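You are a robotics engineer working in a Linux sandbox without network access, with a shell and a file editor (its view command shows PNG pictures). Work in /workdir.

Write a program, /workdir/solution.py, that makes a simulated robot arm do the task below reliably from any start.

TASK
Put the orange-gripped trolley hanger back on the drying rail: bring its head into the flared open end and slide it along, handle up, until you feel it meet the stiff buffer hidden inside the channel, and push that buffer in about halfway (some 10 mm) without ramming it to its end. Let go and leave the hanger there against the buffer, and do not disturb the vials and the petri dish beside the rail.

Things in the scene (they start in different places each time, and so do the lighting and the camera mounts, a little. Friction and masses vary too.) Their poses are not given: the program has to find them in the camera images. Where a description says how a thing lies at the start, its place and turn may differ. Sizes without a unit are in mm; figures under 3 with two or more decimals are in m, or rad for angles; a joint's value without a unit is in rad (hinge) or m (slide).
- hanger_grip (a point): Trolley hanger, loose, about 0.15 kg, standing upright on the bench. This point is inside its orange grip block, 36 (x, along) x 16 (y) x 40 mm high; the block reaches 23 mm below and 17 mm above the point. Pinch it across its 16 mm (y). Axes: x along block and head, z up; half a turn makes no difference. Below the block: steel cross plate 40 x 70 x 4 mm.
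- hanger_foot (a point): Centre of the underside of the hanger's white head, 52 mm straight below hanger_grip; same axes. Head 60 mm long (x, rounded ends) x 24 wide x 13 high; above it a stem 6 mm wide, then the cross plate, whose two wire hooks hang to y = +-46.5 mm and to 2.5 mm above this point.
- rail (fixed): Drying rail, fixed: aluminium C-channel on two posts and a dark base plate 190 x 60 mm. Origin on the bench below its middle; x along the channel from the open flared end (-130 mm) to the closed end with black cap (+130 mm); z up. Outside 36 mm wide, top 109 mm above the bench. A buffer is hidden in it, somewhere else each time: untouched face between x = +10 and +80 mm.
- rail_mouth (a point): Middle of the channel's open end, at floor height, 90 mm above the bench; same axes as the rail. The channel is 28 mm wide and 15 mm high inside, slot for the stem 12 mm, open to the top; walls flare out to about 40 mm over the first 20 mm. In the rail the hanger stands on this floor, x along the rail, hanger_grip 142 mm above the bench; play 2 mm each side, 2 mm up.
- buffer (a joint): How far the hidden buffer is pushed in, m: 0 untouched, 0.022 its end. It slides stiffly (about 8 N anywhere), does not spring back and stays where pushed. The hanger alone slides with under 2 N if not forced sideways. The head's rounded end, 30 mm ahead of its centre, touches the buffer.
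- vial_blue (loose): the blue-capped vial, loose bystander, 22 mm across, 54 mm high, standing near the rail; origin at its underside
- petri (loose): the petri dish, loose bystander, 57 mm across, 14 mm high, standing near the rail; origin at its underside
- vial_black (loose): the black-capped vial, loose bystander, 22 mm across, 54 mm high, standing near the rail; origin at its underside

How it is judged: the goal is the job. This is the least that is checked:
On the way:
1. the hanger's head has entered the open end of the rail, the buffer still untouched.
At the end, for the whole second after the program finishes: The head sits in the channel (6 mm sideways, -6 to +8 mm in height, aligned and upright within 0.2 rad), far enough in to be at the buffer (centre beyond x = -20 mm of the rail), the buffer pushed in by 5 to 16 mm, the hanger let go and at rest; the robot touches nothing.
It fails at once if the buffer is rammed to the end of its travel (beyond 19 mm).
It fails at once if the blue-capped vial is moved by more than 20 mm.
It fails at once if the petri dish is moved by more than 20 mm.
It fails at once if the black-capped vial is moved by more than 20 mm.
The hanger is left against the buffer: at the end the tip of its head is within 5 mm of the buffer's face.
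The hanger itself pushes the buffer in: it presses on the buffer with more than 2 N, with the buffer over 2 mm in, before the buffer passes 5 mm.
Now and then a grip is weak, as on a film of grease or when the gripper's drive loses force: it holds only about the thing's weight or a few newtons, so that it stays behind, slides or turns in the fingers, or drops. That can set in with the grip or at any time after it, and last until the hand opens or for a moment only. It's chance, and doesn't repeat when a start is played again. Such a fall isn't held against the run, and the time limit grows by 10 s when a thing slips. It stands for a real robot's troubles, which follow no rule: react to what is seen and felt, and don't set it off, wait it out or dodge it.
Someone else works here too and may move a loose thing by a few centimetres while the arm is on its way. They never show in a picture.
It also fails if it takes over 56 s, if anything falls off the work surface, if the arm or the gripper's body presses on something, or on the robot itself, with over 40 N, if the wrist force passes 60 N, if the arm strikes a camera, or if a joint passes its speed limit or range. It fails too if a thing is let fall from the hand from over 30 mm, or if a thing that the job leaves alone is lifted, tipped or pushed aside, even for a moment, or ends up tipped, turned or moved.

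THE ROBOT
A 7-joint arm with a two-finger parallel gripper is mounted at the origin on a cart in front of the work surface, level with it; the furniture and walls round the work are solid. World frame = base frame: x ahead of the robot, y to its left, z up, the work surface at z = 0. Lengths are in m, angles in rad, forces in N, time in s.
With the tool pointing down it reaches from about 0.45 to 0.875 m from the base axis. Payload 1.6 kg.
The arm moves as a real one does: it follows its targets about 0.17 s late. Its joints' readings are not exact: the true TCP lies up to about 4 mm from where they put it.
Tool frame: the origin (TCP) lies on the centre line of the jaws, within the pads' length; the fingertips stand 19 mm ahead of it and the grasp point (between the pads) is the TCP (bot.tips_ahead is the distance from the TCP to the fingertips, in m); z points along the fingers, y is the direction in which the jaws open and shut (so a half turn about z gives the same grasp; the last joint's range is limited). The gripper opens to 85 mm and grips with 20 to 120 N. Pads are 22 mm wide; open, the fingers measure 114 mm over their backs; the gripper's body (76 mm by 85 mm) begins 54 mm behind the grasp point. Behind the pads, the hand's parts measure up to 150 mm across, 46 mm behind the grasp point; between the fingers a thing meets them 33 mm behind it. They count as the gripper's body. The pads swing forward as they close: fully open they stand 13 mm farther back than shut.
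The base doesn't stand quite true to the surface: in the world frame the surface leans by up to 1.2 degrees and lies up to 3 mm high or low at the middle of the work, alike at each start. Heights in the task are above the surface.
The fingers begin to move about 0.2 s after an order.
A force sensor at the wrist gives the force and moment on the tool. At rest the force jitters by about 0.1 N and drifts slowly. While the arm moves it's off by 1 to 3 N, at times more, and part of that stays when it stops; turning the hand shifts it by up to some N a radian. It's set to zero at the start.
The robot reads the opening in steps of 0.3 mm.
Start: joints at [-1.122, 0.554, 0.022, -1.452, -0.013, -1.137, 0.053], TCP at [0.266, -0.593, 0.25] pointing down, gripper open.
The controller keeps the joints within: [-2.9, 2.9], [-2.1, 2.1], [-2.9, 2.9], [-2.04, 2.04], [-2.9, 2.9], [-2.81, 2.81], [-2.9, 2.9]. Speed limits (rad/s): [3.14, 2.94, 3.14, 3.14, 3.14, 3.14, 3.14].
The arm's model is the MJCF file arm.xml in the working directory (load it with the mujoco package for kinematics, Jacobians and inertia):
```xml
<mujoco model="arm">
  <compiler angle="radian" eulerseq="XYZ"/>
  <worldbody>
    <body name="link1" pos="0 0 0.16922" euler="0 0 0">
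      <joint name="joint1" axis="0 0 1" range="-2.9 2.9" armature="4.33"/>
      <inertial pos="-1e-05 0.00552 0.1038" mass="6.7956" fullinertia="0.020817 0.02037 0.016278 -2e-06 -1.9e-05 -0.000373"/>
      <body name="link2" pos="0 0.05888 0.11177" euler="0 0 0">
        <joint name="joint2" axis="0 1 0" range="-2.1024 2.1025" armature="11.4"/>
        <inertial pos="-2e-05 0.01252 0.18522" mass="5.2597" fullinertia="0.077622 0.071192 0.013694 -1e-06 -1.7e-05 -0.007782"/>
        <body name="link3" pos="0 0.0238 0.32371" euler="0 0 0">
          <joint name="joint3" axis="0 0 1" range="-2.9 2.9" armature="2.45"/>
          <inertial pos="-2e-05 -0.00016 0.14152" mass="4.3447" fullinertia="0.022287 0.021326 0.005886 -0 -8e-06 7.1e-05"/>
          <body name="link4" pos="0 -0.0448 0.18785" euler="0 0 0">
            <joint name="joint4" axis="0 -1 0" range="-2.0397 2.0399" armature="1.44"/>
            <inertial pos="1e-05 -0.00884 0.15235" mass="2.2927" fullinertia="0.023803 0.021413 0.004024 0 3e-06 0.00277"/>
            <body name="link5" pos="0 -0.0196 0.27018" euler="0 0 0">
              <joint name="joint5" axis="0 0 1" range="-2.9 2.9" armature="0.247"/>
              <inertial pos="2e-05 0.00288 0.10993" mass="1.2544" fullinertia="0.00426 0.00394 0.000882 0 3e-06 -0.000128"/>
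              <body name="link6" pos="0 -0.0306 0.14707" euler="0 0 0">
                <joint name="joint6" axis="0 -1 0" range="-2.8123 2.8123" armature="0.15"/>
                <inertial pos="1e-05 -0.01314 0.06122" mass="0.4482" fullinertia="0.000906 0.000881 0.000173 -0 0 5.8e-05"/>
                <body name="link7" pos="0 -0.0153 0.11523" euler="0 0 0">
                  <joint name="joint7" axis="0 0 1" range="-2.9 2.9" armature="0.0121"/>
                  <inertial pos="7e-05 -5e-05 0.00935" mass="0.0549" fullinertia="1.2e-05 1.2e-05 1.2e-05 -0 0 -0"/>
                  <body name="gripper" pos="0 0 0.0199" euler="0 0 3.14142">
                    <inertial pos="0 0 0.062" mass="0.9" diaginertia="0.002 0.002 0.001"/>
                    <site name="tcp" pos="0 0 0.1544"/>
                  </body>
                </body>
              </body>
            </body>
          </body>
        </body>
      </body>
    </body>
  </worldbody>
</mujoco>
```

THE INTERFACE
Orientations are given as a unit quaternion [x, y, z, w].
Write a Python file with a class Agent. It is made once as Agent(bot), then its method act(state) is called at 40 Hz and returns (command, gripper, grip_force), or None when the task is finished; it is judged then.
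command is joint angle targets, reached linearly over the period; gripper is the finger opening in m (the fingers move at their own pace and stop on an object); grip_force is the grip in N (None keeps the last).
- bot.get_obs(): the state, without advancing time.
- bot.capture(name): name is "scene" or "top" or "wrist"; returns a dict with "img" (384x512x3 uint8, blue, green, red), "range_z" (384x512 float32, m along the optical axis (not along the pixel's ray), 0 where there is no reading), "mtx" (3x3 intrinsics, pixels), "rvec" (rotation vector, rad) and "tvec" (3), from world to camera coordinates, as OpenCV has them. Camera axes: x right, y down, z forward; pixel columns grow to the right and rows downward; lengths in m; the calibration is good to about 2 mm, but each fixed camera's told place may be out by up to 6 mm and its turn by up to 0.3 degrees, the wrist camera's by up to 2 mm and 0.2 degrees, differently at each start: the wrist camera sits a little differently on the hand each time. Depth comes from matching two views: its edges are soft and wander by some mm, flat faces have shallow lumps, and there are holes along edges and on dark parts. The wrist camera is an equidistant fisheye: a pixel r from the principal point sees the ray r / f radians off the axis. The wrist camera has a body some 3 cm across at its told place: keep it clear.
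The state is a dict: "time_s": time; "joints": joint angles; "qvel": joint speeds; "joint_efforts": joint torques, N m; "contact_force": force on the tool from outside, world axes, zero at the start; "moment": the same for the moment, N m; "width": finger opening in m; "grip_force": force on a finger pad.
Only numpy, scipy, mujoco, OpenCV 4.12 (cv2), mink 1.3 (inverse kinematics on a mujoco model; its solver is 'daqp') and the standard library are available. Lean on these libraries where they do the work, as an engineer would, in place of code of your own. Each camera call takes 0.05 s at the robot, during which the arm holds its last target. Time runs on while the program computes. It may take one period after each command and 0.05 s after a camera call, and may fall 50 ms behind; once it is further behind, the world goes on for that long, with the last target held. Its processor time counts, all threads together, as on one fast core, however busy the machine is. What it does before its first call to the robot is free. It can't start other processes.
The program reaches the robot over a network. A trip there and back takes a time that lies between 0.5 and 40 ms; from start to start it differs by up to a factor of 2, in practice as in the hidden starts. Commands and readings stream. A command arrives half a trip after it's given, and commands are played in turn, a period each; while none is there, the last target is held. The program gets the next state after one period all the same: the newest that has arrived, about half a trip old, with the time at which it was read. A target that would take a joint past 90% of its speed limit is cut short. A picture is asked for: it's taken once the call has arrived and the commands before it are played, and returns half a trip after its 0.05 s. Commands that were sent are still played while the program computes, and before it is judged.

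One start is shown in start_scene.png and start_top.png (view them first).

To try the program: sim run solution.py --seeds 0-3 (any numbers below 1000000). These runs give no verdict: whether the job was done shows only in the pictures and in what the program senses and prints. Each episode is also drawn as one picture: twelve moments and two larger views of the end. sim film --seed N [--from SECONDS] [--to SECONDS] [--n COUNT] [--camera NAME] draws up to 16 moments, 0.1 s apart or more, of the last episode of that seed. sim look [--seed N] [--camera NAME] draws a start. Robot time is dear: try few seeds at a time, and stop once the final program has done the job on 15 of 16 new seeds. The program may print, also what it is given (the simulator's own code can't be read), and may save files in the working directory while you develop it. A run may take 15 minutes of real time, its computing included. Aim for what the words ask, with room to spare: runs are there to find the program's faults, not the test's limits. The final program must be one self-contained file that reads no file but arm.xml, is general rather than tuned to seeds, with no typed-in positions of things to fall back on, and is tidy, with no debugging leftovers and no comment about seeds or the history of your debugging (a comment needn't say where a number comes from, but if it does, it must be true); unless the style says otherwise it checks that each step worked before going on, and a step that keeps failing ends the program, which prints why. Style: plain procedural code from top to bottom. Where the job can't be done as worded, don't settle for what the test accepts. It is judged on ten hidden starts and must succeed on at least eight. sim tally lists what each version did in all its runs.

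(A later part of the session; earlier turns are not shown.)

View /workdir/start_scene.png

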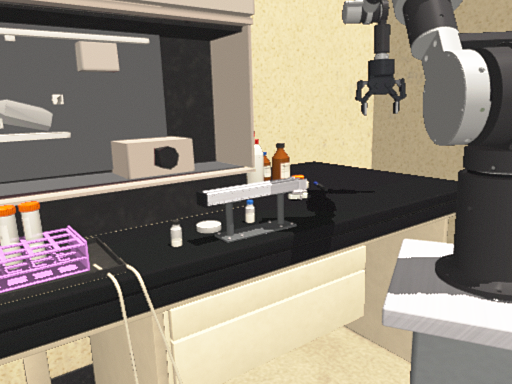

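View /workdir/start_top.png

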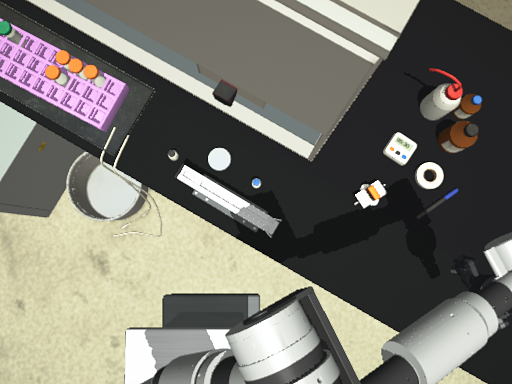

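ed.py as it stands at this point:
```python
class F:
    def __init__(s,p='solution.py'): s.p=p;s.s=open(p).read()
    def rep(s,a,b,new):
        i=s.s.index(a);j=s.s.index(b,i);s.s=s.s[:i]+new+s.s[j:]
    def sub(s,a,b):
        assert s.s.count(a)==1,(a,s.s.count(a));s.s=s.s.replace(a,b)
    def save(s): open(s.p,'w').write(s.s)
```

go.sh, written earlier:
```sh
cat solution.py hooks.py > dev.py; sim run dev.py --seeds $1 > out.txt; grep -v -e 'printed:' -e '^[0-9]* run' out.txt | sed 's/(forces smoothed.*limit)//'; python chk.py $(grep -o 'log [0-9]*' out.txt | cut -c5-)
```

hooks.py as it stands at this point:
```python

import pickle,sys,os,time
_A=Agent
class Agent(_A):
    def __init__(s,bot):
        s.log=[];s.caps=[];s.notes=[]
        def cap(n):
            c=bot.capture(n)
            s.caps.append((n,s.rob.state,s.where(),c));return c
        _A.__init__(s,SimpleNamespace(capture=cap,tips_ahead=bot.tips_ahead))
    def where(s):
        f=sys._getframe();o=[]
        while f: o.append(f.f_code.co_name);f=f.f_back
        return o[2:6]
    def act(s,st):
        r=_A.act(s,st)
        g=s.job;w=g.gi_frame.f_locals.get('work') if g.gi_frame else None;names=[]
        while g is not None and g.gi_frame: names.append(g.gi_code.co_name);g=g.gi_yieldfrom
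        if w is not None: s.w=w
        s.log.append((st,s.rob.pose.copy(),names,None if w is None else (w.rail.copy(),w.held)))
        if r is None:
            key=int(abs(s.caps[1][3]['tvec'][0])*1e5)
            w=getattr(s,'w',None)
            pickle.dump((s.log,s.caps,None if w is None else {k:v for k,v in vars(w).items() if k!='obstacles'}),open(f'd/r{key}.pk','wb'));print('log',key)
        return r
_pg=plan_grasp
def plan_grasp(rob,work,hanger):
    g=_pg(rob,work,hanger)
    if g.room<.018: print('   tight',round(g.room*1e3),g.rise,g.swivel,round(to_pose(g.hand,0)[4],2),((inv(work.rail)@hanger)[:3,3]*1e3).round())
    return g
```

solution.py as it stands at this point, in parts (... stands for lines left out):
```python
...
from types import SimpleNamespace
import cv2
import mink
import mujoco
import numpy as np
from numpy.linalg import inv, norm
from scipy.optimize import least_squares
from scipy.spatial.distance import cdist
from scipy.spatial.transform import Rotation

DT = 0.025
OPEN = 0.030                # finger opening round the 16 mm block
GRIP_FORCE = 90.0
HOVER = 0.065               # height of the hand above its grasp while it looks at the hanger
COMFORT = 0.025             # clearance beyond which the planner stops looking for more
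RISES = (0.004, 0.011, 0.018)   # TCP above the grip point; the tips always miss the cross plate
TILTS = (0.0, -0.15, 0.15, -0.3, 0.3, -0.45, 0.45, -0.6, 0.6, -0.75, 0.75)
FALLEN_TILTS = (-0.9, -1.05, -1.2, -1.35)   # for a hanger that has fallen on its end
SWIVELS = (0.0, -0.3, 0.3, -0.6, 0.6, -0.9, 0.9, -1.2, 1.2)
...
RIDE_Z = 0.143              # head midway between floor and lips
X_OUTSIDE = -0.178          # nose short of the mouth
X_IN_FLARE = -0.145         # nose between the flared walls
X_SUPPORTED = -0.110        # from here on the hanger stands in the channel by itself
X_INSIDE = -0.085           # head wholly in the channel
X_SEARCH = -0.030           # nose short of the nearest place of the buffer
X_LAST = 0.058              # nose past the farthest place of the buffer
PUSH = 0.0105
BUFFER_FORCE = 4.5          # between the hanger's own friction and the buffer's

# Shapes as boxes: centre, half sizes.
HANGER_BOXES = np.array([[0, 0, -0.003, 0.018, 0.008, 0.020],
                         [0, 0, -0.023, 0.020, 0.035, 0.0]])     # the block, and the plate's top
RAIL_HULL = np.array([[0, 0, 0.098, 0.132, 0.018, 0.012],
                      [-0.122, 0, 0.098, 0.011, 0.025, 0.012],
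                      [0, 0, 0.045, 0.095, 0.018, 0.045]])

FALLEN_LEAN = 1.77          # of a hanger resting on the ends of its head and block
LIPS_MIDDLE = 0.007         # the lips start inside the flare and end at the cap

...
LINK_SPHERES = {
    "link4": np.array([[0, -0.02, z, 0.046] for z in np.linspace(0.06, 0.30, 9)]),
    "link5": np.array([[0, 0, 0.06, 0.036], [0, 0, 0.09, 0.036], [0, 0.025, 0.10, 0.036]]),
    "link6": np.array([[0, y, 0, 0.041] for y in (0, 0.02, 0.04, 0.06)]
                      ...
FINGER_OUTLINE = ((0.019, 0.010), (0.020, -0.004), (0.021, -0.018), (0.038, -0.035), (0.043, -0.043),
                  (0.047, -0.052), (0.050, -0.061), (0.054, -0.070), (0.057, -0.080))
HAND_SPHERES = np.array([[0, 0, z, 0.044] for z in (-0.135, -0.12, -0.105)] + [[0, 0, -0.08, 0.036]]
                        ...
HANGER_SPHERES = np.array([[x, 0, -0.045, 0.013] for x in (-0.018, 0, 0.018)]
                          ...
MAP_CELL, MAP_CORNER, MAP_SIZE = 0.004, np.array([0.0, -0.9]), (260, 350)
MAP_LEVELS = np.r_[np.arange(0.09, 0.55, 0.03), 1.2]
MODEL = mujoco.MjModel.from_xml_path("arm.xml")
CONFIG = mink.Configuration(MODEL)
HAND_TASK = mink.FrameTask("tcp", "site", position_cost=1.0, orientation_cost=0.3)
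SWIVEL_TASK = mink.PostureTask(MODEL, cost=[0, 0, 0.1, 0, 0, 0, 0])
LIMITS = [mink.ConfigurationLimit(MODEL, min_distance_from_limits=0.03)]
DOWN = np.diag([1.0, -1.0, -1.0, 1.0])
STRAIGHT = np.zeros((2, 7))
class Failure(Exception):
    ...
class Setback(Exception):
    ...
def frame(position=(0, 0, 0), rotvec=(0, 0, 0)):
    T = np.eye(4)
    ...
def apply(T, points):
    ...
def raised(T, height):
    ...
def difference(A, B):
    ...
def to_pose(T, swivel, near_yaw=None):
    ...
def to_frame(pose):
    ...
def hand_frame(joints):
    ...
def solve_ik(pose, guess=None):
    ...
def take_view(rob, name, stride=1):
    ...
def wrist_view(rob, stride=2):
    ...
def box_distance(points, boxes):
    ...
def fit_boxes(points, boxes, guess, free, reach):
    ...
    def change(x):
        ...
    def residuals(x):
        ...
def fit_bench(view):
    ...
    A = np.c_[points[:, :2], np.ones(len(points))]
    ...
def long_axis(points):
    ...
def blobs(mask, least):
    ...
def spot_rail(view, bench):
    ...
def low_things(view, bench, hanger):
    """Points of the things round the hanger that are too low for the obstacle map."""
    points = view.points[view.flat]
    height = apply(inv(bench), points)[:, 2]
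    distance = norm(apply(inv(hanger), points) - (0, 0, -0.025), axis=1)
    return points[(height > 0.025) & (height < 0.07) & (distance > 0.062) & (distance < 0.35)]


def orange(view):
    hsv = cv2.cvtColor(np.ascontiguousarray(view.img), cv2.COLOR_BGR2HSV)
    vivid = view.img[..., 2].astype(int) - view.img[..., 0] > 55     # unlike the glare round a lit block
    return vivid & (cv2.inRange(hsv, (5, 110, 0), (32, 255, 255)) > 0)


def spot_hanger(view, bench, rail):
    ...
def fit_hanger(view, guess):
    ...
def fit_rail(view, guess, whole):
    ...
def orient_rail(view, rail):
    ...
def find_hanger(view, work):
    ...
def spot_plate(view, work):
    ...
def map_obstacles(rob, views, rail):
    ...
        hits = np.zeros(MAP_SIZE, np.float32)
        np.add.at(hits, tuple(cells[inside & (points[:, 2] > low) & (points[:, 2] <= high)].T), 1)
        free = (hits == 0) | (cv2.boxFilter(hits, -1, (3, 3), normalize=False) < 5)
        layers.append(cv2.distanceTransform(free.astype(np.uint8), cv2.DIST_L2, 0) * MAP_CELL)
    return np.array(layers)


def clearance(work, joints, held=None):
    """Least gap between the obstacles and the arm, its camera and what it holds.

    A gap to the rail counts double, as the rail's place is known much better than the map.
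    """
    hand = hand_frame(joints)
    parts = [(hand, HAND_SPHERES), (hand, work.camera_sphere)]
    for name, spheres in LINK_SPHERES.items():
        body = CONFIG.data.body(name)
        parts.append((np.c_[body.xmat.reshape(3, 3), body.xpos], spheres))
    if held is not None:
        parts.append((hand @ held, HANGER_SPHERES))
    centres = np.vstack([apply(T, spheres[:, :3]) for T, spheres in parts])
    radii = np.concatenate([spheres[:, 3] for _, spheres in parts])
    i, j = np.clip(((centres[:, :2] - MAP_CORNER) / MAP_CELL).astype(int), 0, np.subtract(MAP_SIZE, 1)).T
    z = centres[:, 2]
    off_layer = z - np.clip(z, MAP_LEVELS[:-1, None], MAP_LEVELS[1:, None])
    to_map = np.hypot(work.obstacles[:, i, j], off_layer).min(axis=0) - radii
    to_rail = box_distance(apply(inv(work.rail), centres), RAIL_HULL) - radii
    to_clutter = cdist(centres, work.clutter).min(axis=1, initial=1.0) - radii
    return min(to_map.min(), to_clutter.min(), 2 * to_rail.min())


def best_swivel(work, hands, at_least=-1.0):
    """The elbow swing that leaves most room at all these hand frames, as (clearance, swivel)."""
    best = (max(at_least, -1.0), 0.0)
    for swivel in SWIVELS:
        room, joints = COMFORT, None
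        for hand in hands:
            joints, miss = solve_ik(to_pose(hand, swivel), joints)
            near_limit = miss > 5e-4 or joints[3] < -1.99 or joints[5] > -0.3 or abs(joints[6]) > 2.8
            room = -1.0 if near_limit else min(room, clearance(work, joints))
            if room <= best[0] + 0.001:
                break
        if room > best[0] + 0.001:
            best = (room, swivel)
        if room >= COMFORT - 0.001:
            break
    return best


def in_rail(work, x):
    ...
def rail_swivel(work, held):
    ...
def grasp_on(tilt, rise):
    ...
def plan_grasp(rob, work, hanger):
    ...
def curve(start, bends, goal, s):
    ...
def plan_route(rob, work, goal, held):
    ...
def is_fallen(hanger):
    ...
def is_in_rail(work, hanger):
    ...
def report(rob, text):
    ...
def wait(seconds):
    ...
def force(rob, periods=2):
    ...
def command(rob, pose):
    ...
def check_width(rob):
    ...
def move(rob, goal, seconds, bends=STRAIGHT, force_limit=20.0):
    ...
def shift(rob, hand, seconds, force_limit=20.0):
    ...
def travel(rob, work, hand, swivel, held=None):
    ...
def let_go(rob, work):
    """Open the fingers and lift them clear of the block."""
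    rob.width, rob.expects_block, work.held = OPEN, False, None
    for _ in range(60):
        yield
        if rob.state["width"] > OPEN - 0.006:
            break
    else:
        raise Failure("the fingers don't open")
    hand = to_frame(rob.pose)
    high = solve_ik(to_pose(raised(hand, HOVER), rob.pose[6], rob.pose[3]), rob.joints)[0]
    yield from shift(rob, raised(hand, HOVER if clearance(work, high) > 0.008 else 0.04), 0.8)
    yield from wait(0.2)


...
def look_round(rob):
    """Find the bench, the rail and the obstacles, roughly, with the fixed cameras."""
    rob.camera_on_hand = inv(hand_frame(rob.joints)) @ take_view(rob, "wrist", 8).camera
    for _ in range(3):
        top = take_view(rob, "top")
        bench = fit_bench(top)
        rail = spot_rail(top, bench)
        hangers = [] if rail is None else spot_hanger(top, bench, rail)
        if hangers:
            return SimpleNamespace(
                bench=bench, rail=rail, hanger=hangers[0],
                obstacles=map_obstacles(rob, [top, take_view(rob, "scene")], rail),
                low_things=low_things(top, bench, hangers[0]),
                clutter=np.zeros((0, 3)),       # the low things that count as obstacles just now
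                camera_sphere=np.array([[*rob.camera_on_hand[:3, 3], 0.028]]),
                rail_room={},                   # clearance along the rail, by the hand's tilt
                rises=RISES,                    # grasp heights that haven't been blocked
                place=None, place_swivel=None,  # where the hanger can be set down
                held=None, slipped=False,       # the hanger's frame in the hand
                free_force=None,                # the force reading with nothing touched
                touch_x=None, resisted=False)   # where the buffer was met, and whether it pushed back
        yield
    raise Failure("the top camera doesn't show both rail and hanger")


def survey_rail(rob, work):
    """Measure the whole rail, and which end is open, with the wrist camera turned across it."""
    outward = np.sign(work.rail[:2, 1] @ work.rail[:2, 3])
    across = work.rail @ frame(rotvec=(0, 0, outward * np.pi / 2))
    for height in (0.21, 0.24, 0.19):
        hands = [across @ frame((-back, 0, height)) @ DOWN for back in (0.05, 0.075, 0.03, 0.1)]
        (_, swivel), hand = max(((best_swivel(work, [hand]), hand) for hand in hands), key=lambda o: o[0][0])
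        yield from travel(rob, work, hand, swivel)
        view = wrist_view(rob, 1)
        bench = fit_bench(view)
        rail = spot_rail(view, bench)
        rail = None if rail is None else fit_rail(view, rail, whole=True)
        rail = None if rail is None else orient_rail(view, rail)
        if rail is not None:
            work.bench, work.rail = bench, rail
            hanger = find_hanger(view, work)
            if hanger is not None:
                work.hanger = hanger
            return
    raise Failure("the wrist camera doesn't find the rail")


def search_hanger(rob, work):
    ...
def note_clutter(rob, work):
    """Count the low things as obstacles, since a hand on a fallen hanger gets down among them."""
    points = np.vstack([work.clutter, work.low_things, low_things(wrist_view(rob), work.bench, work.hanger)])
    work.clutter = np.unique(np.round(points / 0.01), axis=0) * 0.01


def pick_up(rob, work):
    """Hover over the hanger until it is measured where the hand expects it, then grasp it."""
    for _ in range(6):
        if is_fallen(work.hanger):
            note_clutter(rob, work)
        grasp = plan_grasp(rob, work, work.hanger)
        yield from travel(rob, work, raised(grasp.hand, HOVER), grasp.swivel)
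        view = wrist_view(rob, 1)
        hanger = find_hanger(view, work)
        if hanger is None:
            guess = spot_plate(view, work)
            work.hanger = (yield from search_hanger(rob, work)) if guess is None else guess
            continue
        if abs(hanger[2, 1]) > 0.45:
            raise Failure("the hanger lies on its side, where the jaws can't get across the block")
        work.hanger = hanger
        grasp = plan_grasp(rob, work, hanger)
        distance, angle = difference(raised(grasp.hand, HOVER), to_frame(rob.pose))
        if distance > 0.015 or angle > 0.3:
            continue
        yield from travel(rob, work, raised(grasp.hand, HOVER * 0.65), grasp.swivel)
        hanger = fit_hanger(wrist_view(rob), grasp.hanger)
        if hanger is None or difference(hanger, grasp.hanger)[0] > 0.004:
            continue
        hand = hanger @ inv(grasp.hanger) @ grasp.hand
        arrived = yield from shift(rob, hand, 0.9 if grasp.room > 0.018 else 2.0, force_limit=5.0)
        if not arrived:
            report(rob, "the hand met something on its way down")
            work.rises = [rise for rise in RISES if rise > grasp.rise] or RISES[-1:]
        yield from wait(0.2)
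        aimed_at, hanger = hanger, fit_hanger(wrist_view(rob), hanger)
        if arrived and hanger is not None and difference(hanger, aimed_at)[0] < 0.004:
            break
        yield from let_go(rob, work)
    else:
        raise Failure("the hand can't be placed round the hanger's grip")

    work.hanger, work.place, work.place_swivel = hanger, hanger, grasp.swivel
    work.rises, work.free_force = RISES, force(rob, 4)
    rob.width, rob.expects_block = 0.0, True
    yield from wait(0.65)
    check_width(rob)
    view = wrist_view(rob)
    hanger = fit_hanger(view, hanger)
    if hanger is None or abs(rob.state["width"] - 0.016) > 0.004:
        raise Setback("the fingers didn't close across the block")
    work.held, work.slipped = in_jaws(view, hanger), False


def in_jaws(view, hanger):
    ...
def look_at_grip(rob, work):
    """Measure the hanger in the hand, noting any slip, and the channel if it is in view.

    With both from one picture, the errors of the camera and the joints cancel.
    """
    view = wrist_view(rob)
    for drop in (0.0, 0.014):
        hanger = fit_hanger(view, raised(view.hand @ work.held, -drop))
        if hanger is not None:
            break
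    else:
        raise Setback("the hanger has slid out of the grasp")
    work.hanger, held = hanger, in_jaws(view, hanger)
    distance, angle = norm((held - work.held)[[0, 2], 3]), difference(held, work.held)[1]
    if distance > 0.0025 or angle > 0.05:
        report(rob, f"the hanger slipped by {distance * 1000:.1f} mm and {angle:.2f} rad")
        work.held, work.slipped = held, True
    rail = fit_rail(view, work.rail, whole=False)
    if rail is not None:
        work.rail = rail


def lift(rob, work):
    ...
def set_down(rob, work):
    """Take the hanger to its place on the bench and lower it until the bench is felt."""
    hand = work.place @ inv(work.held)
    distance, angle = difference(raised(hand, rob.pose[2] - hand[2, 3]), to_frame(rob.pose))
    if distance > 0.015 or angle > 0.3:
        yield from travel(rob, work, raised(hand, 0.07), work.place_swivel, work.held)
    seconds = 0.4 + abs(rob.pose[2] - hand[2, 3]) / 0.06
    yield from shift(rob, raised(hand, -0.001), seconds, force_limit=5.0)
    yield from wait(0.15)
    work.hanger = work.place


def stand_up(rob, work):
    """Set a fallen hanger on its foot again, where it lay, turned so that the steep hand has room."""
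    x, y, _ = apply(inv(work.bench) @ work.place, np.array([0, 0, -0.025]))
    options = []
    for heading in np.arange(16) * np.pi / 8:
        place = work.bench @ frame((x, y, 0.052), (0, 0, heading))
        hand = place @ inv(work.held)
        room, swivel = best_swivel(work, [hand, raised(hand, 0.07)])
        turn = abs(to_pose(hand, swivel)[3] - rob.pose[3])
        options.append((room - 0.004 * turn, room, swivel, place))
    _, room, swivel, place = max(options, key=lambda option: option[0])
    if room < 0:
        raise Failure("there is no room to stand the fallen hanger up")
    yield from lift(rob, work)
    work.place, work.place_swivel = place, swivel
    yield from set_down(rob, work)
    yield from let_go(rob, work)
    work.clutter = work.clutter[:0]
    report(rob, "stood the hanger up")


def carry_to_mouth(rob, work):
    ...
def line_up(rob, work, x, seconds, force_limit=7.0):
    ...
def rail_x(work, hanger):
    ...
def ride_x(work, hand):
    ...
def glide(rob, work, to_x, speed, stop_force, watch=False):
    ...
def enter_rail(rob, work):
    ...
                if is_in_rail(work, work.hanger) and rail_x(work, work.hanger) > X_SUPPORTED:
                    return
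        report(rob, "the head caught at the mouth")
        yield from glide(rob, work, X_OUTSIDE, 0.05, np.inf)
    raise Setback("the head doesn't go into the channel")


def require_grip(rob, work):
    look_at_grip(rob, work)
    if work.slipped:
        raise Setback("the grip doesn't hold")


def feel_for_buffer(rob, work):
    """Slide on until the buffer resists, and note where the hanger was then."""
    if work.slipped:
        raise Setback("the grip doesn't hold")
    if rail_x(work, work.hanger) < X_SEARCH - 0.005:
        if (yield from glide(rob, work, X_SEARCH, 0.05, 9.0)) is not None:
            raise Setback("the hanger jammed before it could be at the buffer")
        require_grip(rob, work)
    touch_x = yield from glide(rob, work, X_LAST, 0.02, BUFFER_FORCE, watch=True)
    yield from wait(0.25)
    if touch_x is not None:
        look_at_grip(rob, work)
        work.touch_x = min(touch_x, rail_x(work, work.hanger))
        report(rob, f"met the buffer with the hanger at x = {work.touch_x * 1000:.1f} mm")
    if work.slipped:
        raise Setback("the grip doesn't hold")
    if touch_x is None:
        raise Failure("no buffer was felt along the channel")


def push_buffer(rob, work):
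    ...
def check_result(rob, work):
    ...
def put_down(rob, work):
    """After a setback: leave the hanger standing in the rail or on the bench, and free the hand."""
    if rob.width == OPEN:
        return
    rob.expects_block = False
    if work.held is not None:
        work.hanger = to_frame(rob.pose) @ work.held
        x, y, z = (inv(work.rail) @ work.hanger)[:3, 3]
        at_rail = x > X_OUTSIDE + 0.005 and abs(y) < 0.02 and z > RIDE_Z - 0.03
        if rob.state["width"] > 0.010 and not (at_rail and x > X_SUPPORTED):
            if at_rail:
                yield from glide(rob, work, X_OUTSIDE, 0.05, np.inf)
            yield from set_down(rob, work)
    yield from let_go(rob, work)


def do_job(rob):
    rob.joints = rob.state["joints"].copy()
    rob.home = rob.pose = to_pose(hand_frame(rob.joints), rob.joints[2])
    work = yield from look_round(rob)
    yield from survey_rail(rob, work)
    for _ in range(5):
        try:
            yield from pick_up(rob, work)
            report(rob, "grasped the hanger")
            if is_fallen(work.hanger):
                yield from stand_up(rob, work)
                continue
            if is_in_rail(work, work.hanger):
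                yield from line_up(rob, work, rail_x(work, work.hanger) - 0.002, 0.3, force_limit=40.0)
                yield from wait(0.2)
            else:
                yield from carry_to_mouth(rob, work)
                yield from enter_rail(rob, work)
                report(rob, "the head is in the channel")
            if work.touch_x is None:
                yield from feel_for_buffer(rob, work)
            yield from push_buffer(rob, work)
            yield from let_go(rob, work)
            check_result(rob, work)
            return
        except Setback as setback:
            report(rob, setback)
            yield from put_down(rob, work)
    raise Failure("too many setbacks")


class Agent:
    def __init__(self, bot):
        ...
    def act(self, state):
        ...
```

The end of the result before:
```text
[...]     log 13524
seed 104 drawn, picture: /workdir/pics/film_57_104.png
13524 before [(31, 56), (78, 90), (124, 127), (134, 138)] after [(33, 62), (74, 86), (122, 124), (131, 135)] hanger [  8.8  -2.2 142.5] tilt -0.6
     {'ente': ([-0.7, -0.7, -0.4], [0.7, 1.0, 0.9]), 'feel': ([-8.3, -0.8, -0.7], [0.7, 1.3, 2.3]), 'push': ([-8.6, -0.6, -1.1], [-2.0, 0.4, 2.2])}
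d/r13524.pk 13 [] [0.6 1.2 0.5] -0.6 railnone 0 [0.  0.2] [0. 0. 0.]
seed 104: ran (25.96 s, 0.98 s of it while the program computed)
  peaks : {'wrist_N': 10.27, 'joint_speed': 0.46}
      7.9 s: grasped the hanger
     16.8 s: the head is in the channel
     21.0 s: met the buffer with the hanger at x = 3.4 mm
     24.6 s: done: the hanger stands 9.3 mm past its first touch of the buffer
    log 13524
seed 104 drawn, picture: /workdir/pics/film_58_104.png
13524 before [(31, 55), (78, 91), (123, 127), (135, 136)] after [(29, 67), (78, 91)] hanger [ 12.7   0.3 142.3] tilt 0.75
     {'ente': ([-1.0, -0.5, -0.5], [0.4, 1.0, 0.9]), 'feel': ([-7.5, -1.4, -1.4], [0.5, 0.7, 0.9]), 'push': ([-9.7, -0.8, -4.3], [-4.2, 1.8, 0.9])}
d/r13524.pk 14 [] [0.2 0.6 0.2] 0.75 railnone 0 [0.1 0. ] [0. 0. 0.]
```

```bash
cd /workdir; sim run solution.py --seeds 200-207 | grep -v -e 'printed:' | sed 's/(forces smoothed.*limit)//'
```

```text
seed 200: ran (45.45 s, 0.92 s of it while the program computed)
  peaks : {'wrist_N': 13.7, 'joint_speed': 0.7}
     13.1 s: grasped the hanger
     13.8 s: the hanger slipped by 2.7 mm and 0.00 rad
     13.8 s: the grip is too weak to lift the hanger
     19.4 s: grasped the hanger
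     28.9 s: the head is in the channel
     33.8 s: the hanger slipped by 3.7 mm and 0.04 rad
     34.2 s: the grip doesn't hold
     39.0 s: grasped the hanger
     40.4 s: met the buffer with the hanger at x = 15.4 mm
     44.0 s: done: the hanger stands 9.4 mm past its first touch of the buffer
seed 201: ran (5.23 s, 0.82 s of it while the program computed)
  peaks : {'wrist_N': 0.61, 'joint_speed': 0.34}
      3.4 s: giving up: there is no room for the hand to grasp the hanger
seed 202: ran (22.02 s, 0.27 s of it while the program computed)
  peaks : {'wrist_N': 15.12, 'joint_speed': 0.59}
      7.4 s: grasped the hanger
     13.3 s: the head is in the channel
     17.1 s: met the buffer with the hanger at x = -3.9 mm
     20.6 s: done: the hanger stands 8.8 mm past its first touch of the buffer
seed 203: ran (24.82 s, 0.55 s of it while the program computed)
  peaks : {'wrist_N': 18.86, 'joint_speed': 0.55}; upsets: ['hanger was moved 23 mm at 4.9 s']
      9.6 s: grasped the hanger
     15.9 s: the head is in the channel
     19.8 s: met the buffer with the hanger at x = -1.9 mm
     23.4 s: done: the hanger stands 9.4 mm past its first touch of the buffer
seed 204: ran (21.71 s, 0.14 s of it while the program computed)
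  peaks : {'wrist_N': 9.36, 'joint_speed': 0.59}
      7.9 s: grasped the hanger
     14.0 s: the head is in the channel
     16.6 s: met the buffer with the hanger at x = -23.7 mm
     20.3 s: done: the hanger stands 9.9 mm past its first touch of the buffer
seed 205: ran (23.93 s, 0.29 s of it while the program computed)
  peaks : {'wrist_N': 12.52, 'joint_speed': 0.63}; upsets: ['hanger was moved 21 mm at 2.2 s']
      8.7 s: grasped the hanger
     14.6 s: the head is in the channel
     18.9 s: met the buffer with the hanger at x = 6.1 mm
     22.5 s: done: the hanger stands 8.8 mm past its first touch of the buffer
seed 206: ran (33.51 s, 0.14 s of it while the program computed)
  peaks : {'wrist_N': 12.06, 'joint_speed': 0.68}; upsets: ['hanger was moved 22 mm at 4.9 s']
      9.7 s: grasped the hanger
     10.4 s: the hanger slipped by 11.5 mm and 0.01 rad
     10.4 s: the grip is too weak to lift the hanger
     15.8 s: grasped the hanger
     22.2 s: the head is in the channel
     28.5 s: met the buffer with the hanger at x = 38.8 mm
     32.1 s: done: the hanger stands 9.5 mm past its first touch of the buffer
seed 207: ran (45.24 s, 2.04 s of it while the program computed)
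  peaks : {'wrist_N': 51.61, 'joint_speed': 0.58}; upsets: ['hanger was moved 16 mm at 1.5 s']
      9.7 s: grasped the hanger
     10.4 s: the hanger slipped by 12.0 mm and 0.02 rad
     10.4 s: the grip is too weak to lift the hanger
     17.5 s: grasped the hanger
     18.9 s: the hanger caught on something as it was lifted
     21.5 s: searching for the hanger
     28.4 s: grasped the hanger
     29.1 s: the hanger slipped by 7.3 mm and 0.01 rad
     29.1 s: the grip is too weak to lift the hanger
     34.8 s: grasped the hanger
     35.5 s: the hanger slipped by 8.2 mm and 0.02 rad
     35.5 s: the grip is too weak to lift the hanger
     41.2 s: grasped the hanger
     41.9 s: the hanger slipped by 8.9 mm and 0.04 rad
     41.9 s: the grip is too weak to lift the hanger
     43.9 s: giving up: too many setbacks
seed 200 drawn, picture: /workdir/pics/film_66_200.png
seed 201 drawn, picture: /workdir/pics/film_66_201.png
seed 202 drawn, picture: /workdir/pics/film_66_202.png
seed 203 drawn, picture: /workdir/pics/film_66_203.png
seed 204 drawn, picture: /workdir/pics/film_66_204.png
seed 205 drawn, picture: /workdir/pics/film_66_205.png
seed 206 drawn, picture: /workdir/pics/film_66_206.png
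seed 207 drawn, picture: /workdir/pics/film_66_207.png
8 run
```

View /workdir/pics/film_66_207.png

View /workdir/pics/film_66_201.png

```bash
cd /workdir; sim film --seed 207 --from 9 --to 21 --n 16 --camera wrist; sim look --seed 207 --camera top;  sim look --seed 200 --camera top; sh go.sh 201
```

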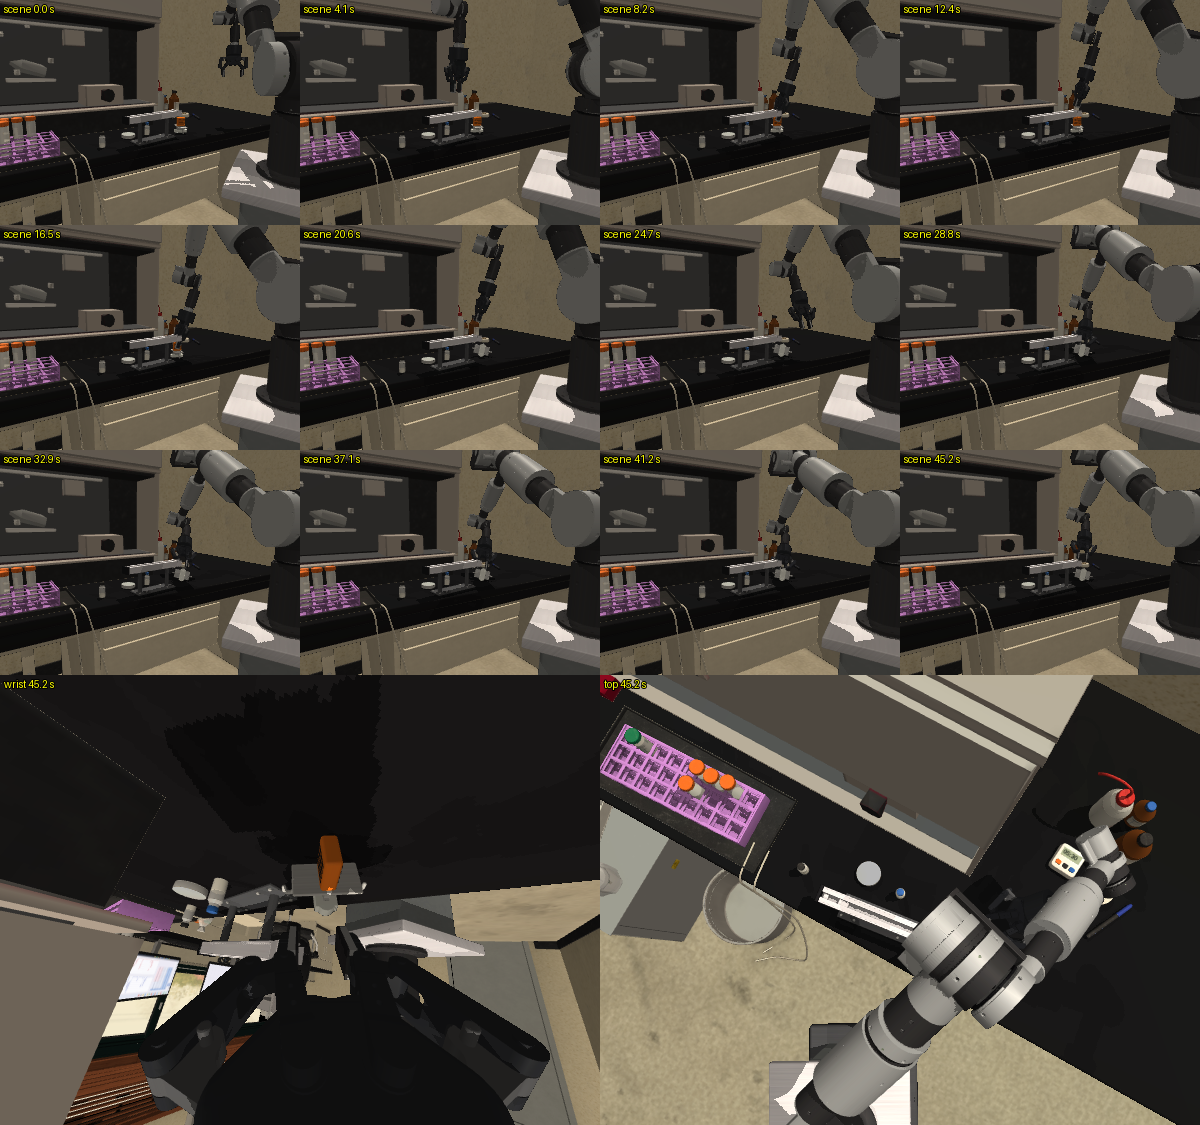

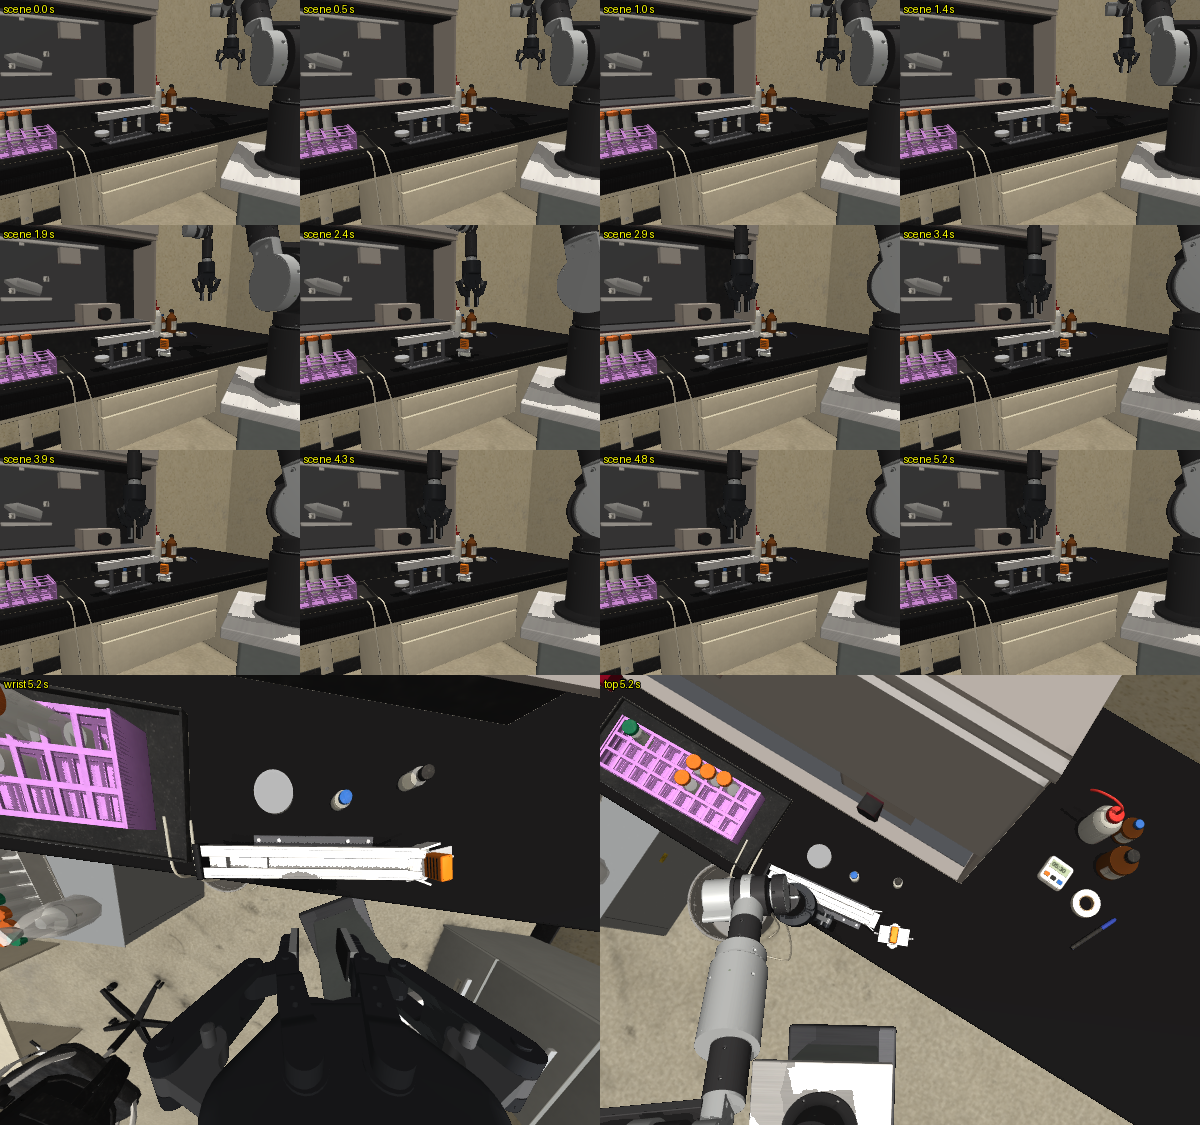

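```text
picture: /workdir/pics/part_1_207.png
picture: /workdir/pics/look_45.png
picture: /workdir/pics/look_46.png
seed 201: ran (5.18 s, 0.77 s of it while the program computed)
  peaks : {'wrist_N': 0.61, 'joint_speed': 0.34}
      3.4 s: giving up: there is no room for the hand to grasp the hanger
    log 17561
seed 201 drawn, picture: /workdir/pics/film_67_201.png
17561 before [(52, 76), (99, 112), (123, 126), (133, 134)] after [(52, 76), (99, 112), (123, 126), (133, 134)] hanger [-178.5    8.2   51.7] tilt -0.01
     {}
```

View /workdir/pics/part_1_207.png

```bash
cd /workdir; python -c "
import cv2,numpy as np
cv2.imwrite('m.png',np.hstack([cv2.resize(cv2.imread(f'pics/look_{i}.png')[100:290,160:400],None,fx=3,fy=3) for i in(45,46)]))"
```

View /workdir/m.png

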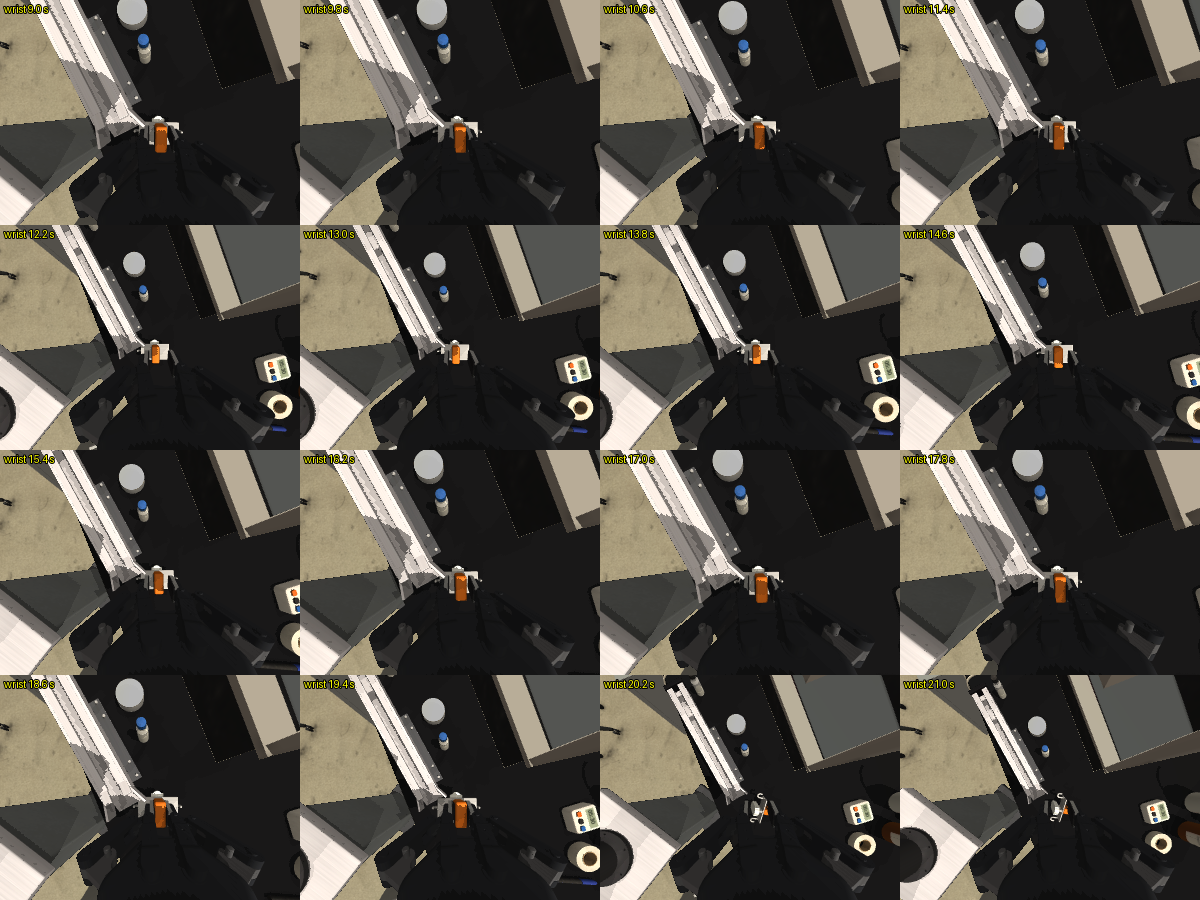

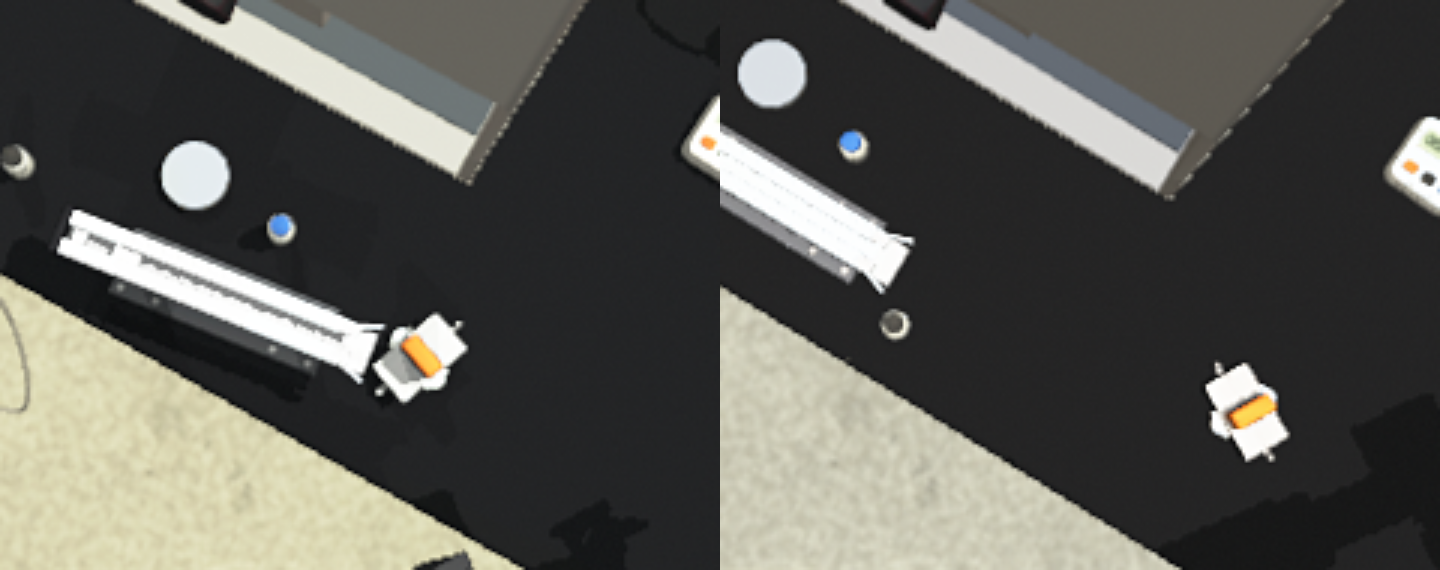

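```bash
cd /workdir; python - <<'E'
from ed import F
f=F()
f.sub("GRIP_FORCE = 90.0","OPEN_LENGTHWISE = 0.050     # and round its 36 mm length\nGRIP_FORCE = 90.0")
# low things from the wrist camera, support from the top camera
f.rep("    distance = norm(apply(inv(hanger), points) - (0, 0, -0.025), axis=1)","def orange",'''    distance = box_distance(apply(inv(hanger), points), HANGER_HULL)
    return points[(height > 0.01) & (height < 0.07) & (distance > 0.008) & (distance < 0.3)]


''')
f.sub("RAIL_HULL = ","HANGER_HULL = np.array([[0, 0, -0.0175, 0.030, 0.047, 0.035]])\nRAIL_HULL = ")
f.sub("""                low_things=low_things(top, bench, hangers[0]),
""","""                surface=top.points[top.valid & (abs(top.points[..., 2] - 0.06) < 0.09), :2][::3],
                low_things=None,                # vials and the like, seen while the rail is surveyed
""")
f.sub("""                work.hanger = hanger
            return
""","""                work.hanger = hanger
            work.low_things = low_things(view, bench, work.hanger)
            return
""")
f.sub("                rises=RISES, ","                opening=OPEN,                   # of the fingers, for the grasp in hand\n                rises=RISES, ")
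f.sub("    parts = [(hand, HAND_SPHERES), (hand, work.camera_sphere)]","""    spread = np.sign(HAND_SPHERES) * (0, (work.opening - OPEN) / 2, 0, 0)
    parts = [(hand, HAND_SPHERES + spread), (hand, work.camera_sphere)]""")
f.rep("def plan_grasp","def curve",'''def best_grasp(rob, work, hanger, lengthwise):
    """The side, tilt, height and elbow swing that leave most room here and, unless lengthwise, in the rail."""
    work.opening = OPEN_LENGTHWISE if lengthwise else OPEN
    turn = frame(rotvec=(0, 0, lengthwise * np.pi / 2))
    sides = [hanger, hanger @ frame(rotvec=(0, 0, np.pi))]
    sides.sort(key=lambda side: -(side @ turn)[:3, 0] @ (work.rail + 0.5 * to_frame(rob.pose))[:3, 0])
    tilts = TILTS[:5] if lengthwise else TILTS
    if is_in_rail(work, hanger):
        sides = [side for side in sides if side[:3, 0] @ work.rail[:3, 0] > 0]
    elif is_fallen(hanger):
        sides, tilts = [side for side in sides if side[2, 0] < 0], FALLEN_TILTS
    options = sorted((0.015 * abs(tilt) + 0.5 * (rise - RISES[0]), tilt, rise)
                     for tilt in tilts for rise in work.rises)
    best = SimpleNamespace(score=-np.inf, room=-1.0, opening=work.opening)
    for penalty, tilt, rise in options:
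        if best.score >= COMFORT - penalty - 0.001:
            break
        for_rail = tilts is TILTS
        if for_rail and tilt not in work.rail_room:
            work.rail_room[tilt] = rail_swivel(work, inv(grasp_on(tilt, RISES[0])))[0]
        for side in sides:
            hand = side @ turn @ grasp_on(tilt, rise)
            hands = [hand, raised(hand, HOVER / 2), raised(hand, 0.09)]
            room, swivel = best_swivel(work, hands, at_least=best.score + penalty)
            room = min(room, work.rail_room[tilt]) if for_rail else room
            if room - penalty > best.score + 0.001:
                best = SimpleNamespace(score=room - penalty, room=room, hand=hand, hanger=side, rise=rise,
                                       swivel=swivel, lengthwise=lengthwise, opening=work.opening)
    return best


def plan_grasp(rob, work, hanger):
    """The proper grasp across the block; for a hanger that is boxed in, one to pull it clear with."""
    grasp = best_grasp(rob, work, hanger, lengthwise=False)
    if grasp.room < 0.006 and not is_fallen(hanger) and not is_in_rail(work, hanger):
        other = best_grasp(rob, work, hanger, lengthwise=True)
        if other.room > grasp.room + 0.003:
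            grasp = other
    if grasp.room < -0.004:     # the map's cells and the spheres both err on the safe side
        raise Failure("there is no room for the hand to grasp the hanger")
    work.opening = grasp.opening
    return grasp


def room_along(rob, work, offset):
    """Least clearance of hand and hanger on a straight move from here by this offset."""
    joints, rooms = rob.joints, []
    for s in np.arange(1, 9) / 8:
        joints, miss = solve_ik(rob.pose + np.r_[s * offset, np.zeros(4)], joints)
        rooms.append(clearance(work, joints, work.held) if miss < 0.001 else -1.0)
    return min(rooms)


def plan_way_out(rob, work):
    """A level offset that takes the held hanger from rail and furniture to a free spot on the bench."""
    needed = min(clearance(work, rob.joints, work.held), 0.008) - 0.002
    ring = np.array([(np.cos(a), np.sin(a), 0) for a in np.arange(16) * np.pi / 8]) @ work.bench[:3, :3].T
    spots = work.hanger[:3, 3] + 0.045 * ring
    at_rail_height = spots * (1, 1, 0) + (0, 0, 0.12)
    to_map, to_rail = distances(work, at_rail_height)
    for i in np.argsort(-np.minimum(to_map, to_rail))[:6]:
        on_bench = cdist((spots[i] + 0.035 * ring)[:, :2], work.surface).min(axis=1).max() < 0.015
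        if on_bench and room_along(rob, work, 0.045 * ring[i]) > needed:
            return 0.045 * ring[i]
    return None


''')
f.rep("    i, j = np.clip(((centres","def best_swivel",'''    to_map, to_rail = distances(work, centres)
    to_clutter = cdist(centres, work.clutter).min(axis=1, initial=1.0)
    return min((np.minimum(to_map, to_clutter) - radii).min(), 2 * (to_rail - radii).min())


''')
f.sub("def clearance(",'''def distances(work, points):
    """How far each point is from the mapped obstacles, and from the rail."""
    i, j = np.clip(((points[:, :2] - MAP_CORNER) / MAP_CELL).astype(int), 0, np.subtract(MAP_SIZE, 1)).T
    off_layer = points[:, 2] - np.clip(points[:, 2], MAP_LEVELS[:-1, None], MAP_LEVELS[1:, None])
    return (np.hypot(work.obstacles[:, i, j], off_layer).min(axis=0),
            box_distance(apply(inv(work.rail), points), RAIL_HULL))


def clearance(''')
f.sub("rob.width, rob.expects_block, work.held = OPEN, False, None","rob.width, rob.expects_block, work.held = work.opening, False, None")
f.sub('rob.state["width"] > OPEN - 0.006','rob.state["width"] > work.opening - 0.006')
f.sub("    if rob.width == OPEN:\n","    if rob.width > 0:\n")
f.sub('"""Count the low things as obstacles, since a hand on a fallen hanger gets down among them."""','"""Count the low things as obstacles, for a move down among them."""')
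f.sub("""    work.clutter = np.unique(""","""    points = points[box_distance(apply(inv(work.hanger), points), HANGER_HULL) > 0.008]
    work.clutter = np.unique(""")
f.sub("np.round(points / 0.01), axis=0) * 0.01","np.round(points / 0.006), axis=0) * 0.006")
f.sub("""        grasp = plan_grasp(rob, work, work.hanger)
        yield from travel""","""        grasp = plan_grasp(rob, work, work.hanger)
        rob.width = grasp.opening
        yield from travel""")
f.sub("""        if distance > 0.015 or angle > 0.3:
            continue
        yield from travel(rob, work, raised(grasp.hand, HOVER * 0.65)""","""        if distance > 0.015 or angle > 0.3:
            continue
        if grasp.room < COMFORT:
            work.low_things = np.vstack([work.low_things, low_things(view, work.bench, hanger)])
        yield from travel(rob, work, raised(grasp.hand, HOVER * 0.65)""".replace("""        if grasp.room < COMFORT:
            work.low_things = np.vstack([work.low_things, low_things(view, work.bench, hanger)])
""",""))
f.sub("""    if hanger is None or abs(rob.state["width"] - 0.016) > 0.004:
        raise Setback("the fingers didn't close across the block")
    work.held, work.slipped = in_jaws(view, hanger), False
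""","""    if hanger is None or abs(rob.state["width"] - (0.036 if grasp.lengthwise else 0.016)) > 0.004:
        raise Setback("the fingers didn't close on the block")
    work.held, work.slipped = inv(view.hand) @ hanger if grasp.lengthwise else in_jaws(view, hanger), False
    return grasp
""")
f.rep("def lift(","def stand_up",'''def unload(rob, height):
    """Lift a little. The closing pads pressed the hanger on the bench, so the force changes much."""
    if not (yield from shift(rob, raised(to_frame(rob.pose), height), 0.4, force_limit=40.0)):
        raise Setback("the hanger doesn't come off the bench")
    yield from wait(0.15)


def withdraw(rob, work):
    """Move the hanger sideways, just above the bench, to a freer spot; False if there is none."""
    note_clutter(rob, work)
    offset = plan_way_out(rob, work)
    work.clutter = work.clutter[:0]
    if offset is None:
        return False
    start = rob.pose[:3]
    arrived = yield from shift(rob, frame(offset) @ to_frame(rob.pose), 1.0, force_limit=8.0)
    work.hanger = work.place = frame(rob.pose[:3] - start) @ work.place
    if not arrived:
        raise Setback("the hanger caught on something on its way out")
    return True


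def lift(rob, work):
    """Raise the hanger to the channel's height, out from under the rail if need be, seeing that it comes along."""
    yield from unload(rob, 0.012)
    require_grip(rob, work)
    rest = np.array([0, 0, RIDE_Z - (inv(work.rail) @ work.hanger)[2, 3]])
    if room_along(rob, work, rest) < 0.01:
        yield from withdraw(rob, work)
        if room_along(rob, work, rest) < -0.004:
            raise Failure("there is no room to lift the hanger")
    if not (yield from shift(rob, frame(rest) @ to_frame(rob.pose), 0.9, force_limit=12.0)):
        raise Setback("the hanger caught on something as it was lifted")
    yield from wait(0.15)
    require_grip(rob, work)


def set_down(rob, work):
    """Take the hanger to its place on the bench and lower it until it is there or bears on something."""
    hand = work.place @ inv(work.held)
    distance, angle = difference(raised(hand, rob.pose[2] - hand[2, 3]), to_frame(rob.pose))
    if distance > 0.015 or angle > 0.3:
        yield from travel(rob, work, raised(hand, 0.07), work.place_swivel, work.held)
    for _ in range(5):
        seconds = 0.4 + abs(rob.pose[2] - hand[2, 3]) / 0.06
        arrived = yield from shift(rob, raised(hand, -0.001), seconds, force_limit=5.0)
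        yield from wait(0.15)
        if arrived or rob.pose[2] - hand[2, 3] < 0.022:
            work.hanger = work.place
            return
    raise Failure("the hanger can't be lowered to the bench")


def pull_clear(rob, work):
    """Shift a boxed-in hanger, pinched lengthwise, to where it can be grasped properly."""
    yield from unload(rob, 0.005)
    moved = yield from withdraw(rob, work)
    yield from set_down(rob, work)
    yield from let_go(rob, work)
    if not moved:
        raise Failure("the hanger is boxed in and there is no free spot beside it")
    report(rob, "pulled the hanger clear")


''')
f.sub("lower it until it is there or bears on something.","lower it until it is there or is felt to be.")
f.sub("""            yield from pick_up(rob, work)
            report(rob, "grasped the hanger")
""","""            grasp = yield from pick_up(rob, work)
            report(rob, "grasped the hanger")
            if grasp.lengthwise:
                yield from pull_clear(rob, work)
                continue
""")
f.sub("    for _ in range(5):\n        try:","    for _ in range(6):\n        try:")
f.sub("""    work.hanger, held = hanger, in_jaws(view, hanger)""","""    work.hanger, held = hanger, in_jaws(view, hanger)""")
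f.sub("at_rail = x > X_OUTSIDE + 0.005 and abs(y) < 0.02 and z > RIDE_Z - 0.03","at_rail = x > X_OUTSIDE + 0.005 and abs(y) < 0.01 and z > RIDE_Z - 0.015")
# require_grip goes before its first use
i=f.s.index("def require_grip");j=f.s.index("def feel_for_buffer");g=f.s[i:j];f.s=f.s[:i]+f.s[j:]
f.sub("def unload(",g+"def unload(")
f.save()
E
sed -i "s/if g.room<.018: print('   tight',/if g.room<.018 or g.lengthwise: print('   tight',g.lengthwise,/" hooks.py; sed -i "s/ if k!='obstacles'/ if k not in('obstacles','surface')/" hooks.py; cp hooks.py hooks0.py
sh go.sh 200-201; sh go.sh 207
```

```text
seed 200: ran (32.6 s, 0.88 s of it while the program computed)
  peaks : {'wrist_N': 8.42, 'joint_speed': 0.7}
     13.1 s: grasped the hanger
     22.6 s: the head is in the channel
     27.6 s: met the buffer with the hanger at x = 15.7 mm
     31.2 s: done: the hanger stands 9.4 mm past its first touch of the buffer
    log 17948
seed 201: ran (34.36 s, 1.27 s of it while the program computed)
  peaks : {'wrist_N': 28.54, 'joint_speed': 0.66}
       tight True 25 0.004 -0.6 -0.02 [-178.    9.   52.]
       tight True 25 0.004 -0.6 -0.0 [-180.    7.   51.]
      9.7 s: grasped the hanger
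     13.4 s: pulled the hanger clear
     17.7 s: grasped the hanger
     24.0 s: the head is in the channel
     29.4 s: met the buffer with the hanger at x = 23.3 mm
     33.0 s: done: the hanger stands 8.9 mm past its first touch of the buffer
    log 17561
seed 200 drawn, picture: /workdir/pics/film_69_200.png
seed 201 drawn, picture: /workdir/pics/film_69_201.png
17948 before [(45, 69), (92, 104), (125, 127), (133, 138)] after [(43, 78), (92, 103), (124, 125), (132, 133)] hanger [ 25.1   0.3 142.6] tilt -0.01
     {'ente': ([-0.4, -0.9, -0.8], [1.0, 0.5, 0.7]), 'feel': ([-8.3, -1.9, -0.9], [1.1, 0.3, 1.7]), 'push': ([-8.6, -1.7, 0.5], [-5.2, -0.2, 2.7])}
17561 before [(52, 76), (99, 112), (124, 127), (133, 138)] after [(50, 86), (100, 110), (125, 126), (133, 134)] hanger [ 32.2   1.3 142.6] tilt 0.01
     {'ente': ([-0.4, -0.9, -0.5], [1.6, 0.9, 1.0]), 'feel': ([-7.7, -1.1, -0.3], [1.3, 0.9, 1.4]), 'push': ([-8.3, -1.6, 0.5], [-6.6, -0.2, 2.0])}
seed 207: ran (28.04 s, 0.97 s of it while the program computed)
  peaks : {'wrist_N': 8.36, 'joint_speed': 0.57}; upsets: ['hanger was moved 16 mm at 1.5 s']
       tight False 14 0.004 -0.3 -0.31 [-165.  -31.   52.]
      9.9 s: grasped the hanger
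     17.0 s: the head is in the channel
     23.1 s: met the buffer with the hanger at x = 34.0 mm
     26.6 s: done: the hanger stands 9.3 mm past its first touch of the buffer
    log 14014
seed 207 drawn, picture: /workdir/pics/film_70_207.png
14014 before [(62, 86), (109, 123), (126, 128), (137, 138)] after [(6, 8), (61, 95), (109, 119), (125, 126), (132, 133)] hanger [ 43.3   0.2 142.6] tilt -0.3
     {'ente': ([-0.8, -0.7, -0.6], [0.4, 0.7, 0.9]), 'feel': ([-8.9, -0.9, -0.9], [0.7, 1.1, 2.3]), 'push': ([-8.8, -0.6, -1.0], [-0.1, 0.8, 2.0])}
```

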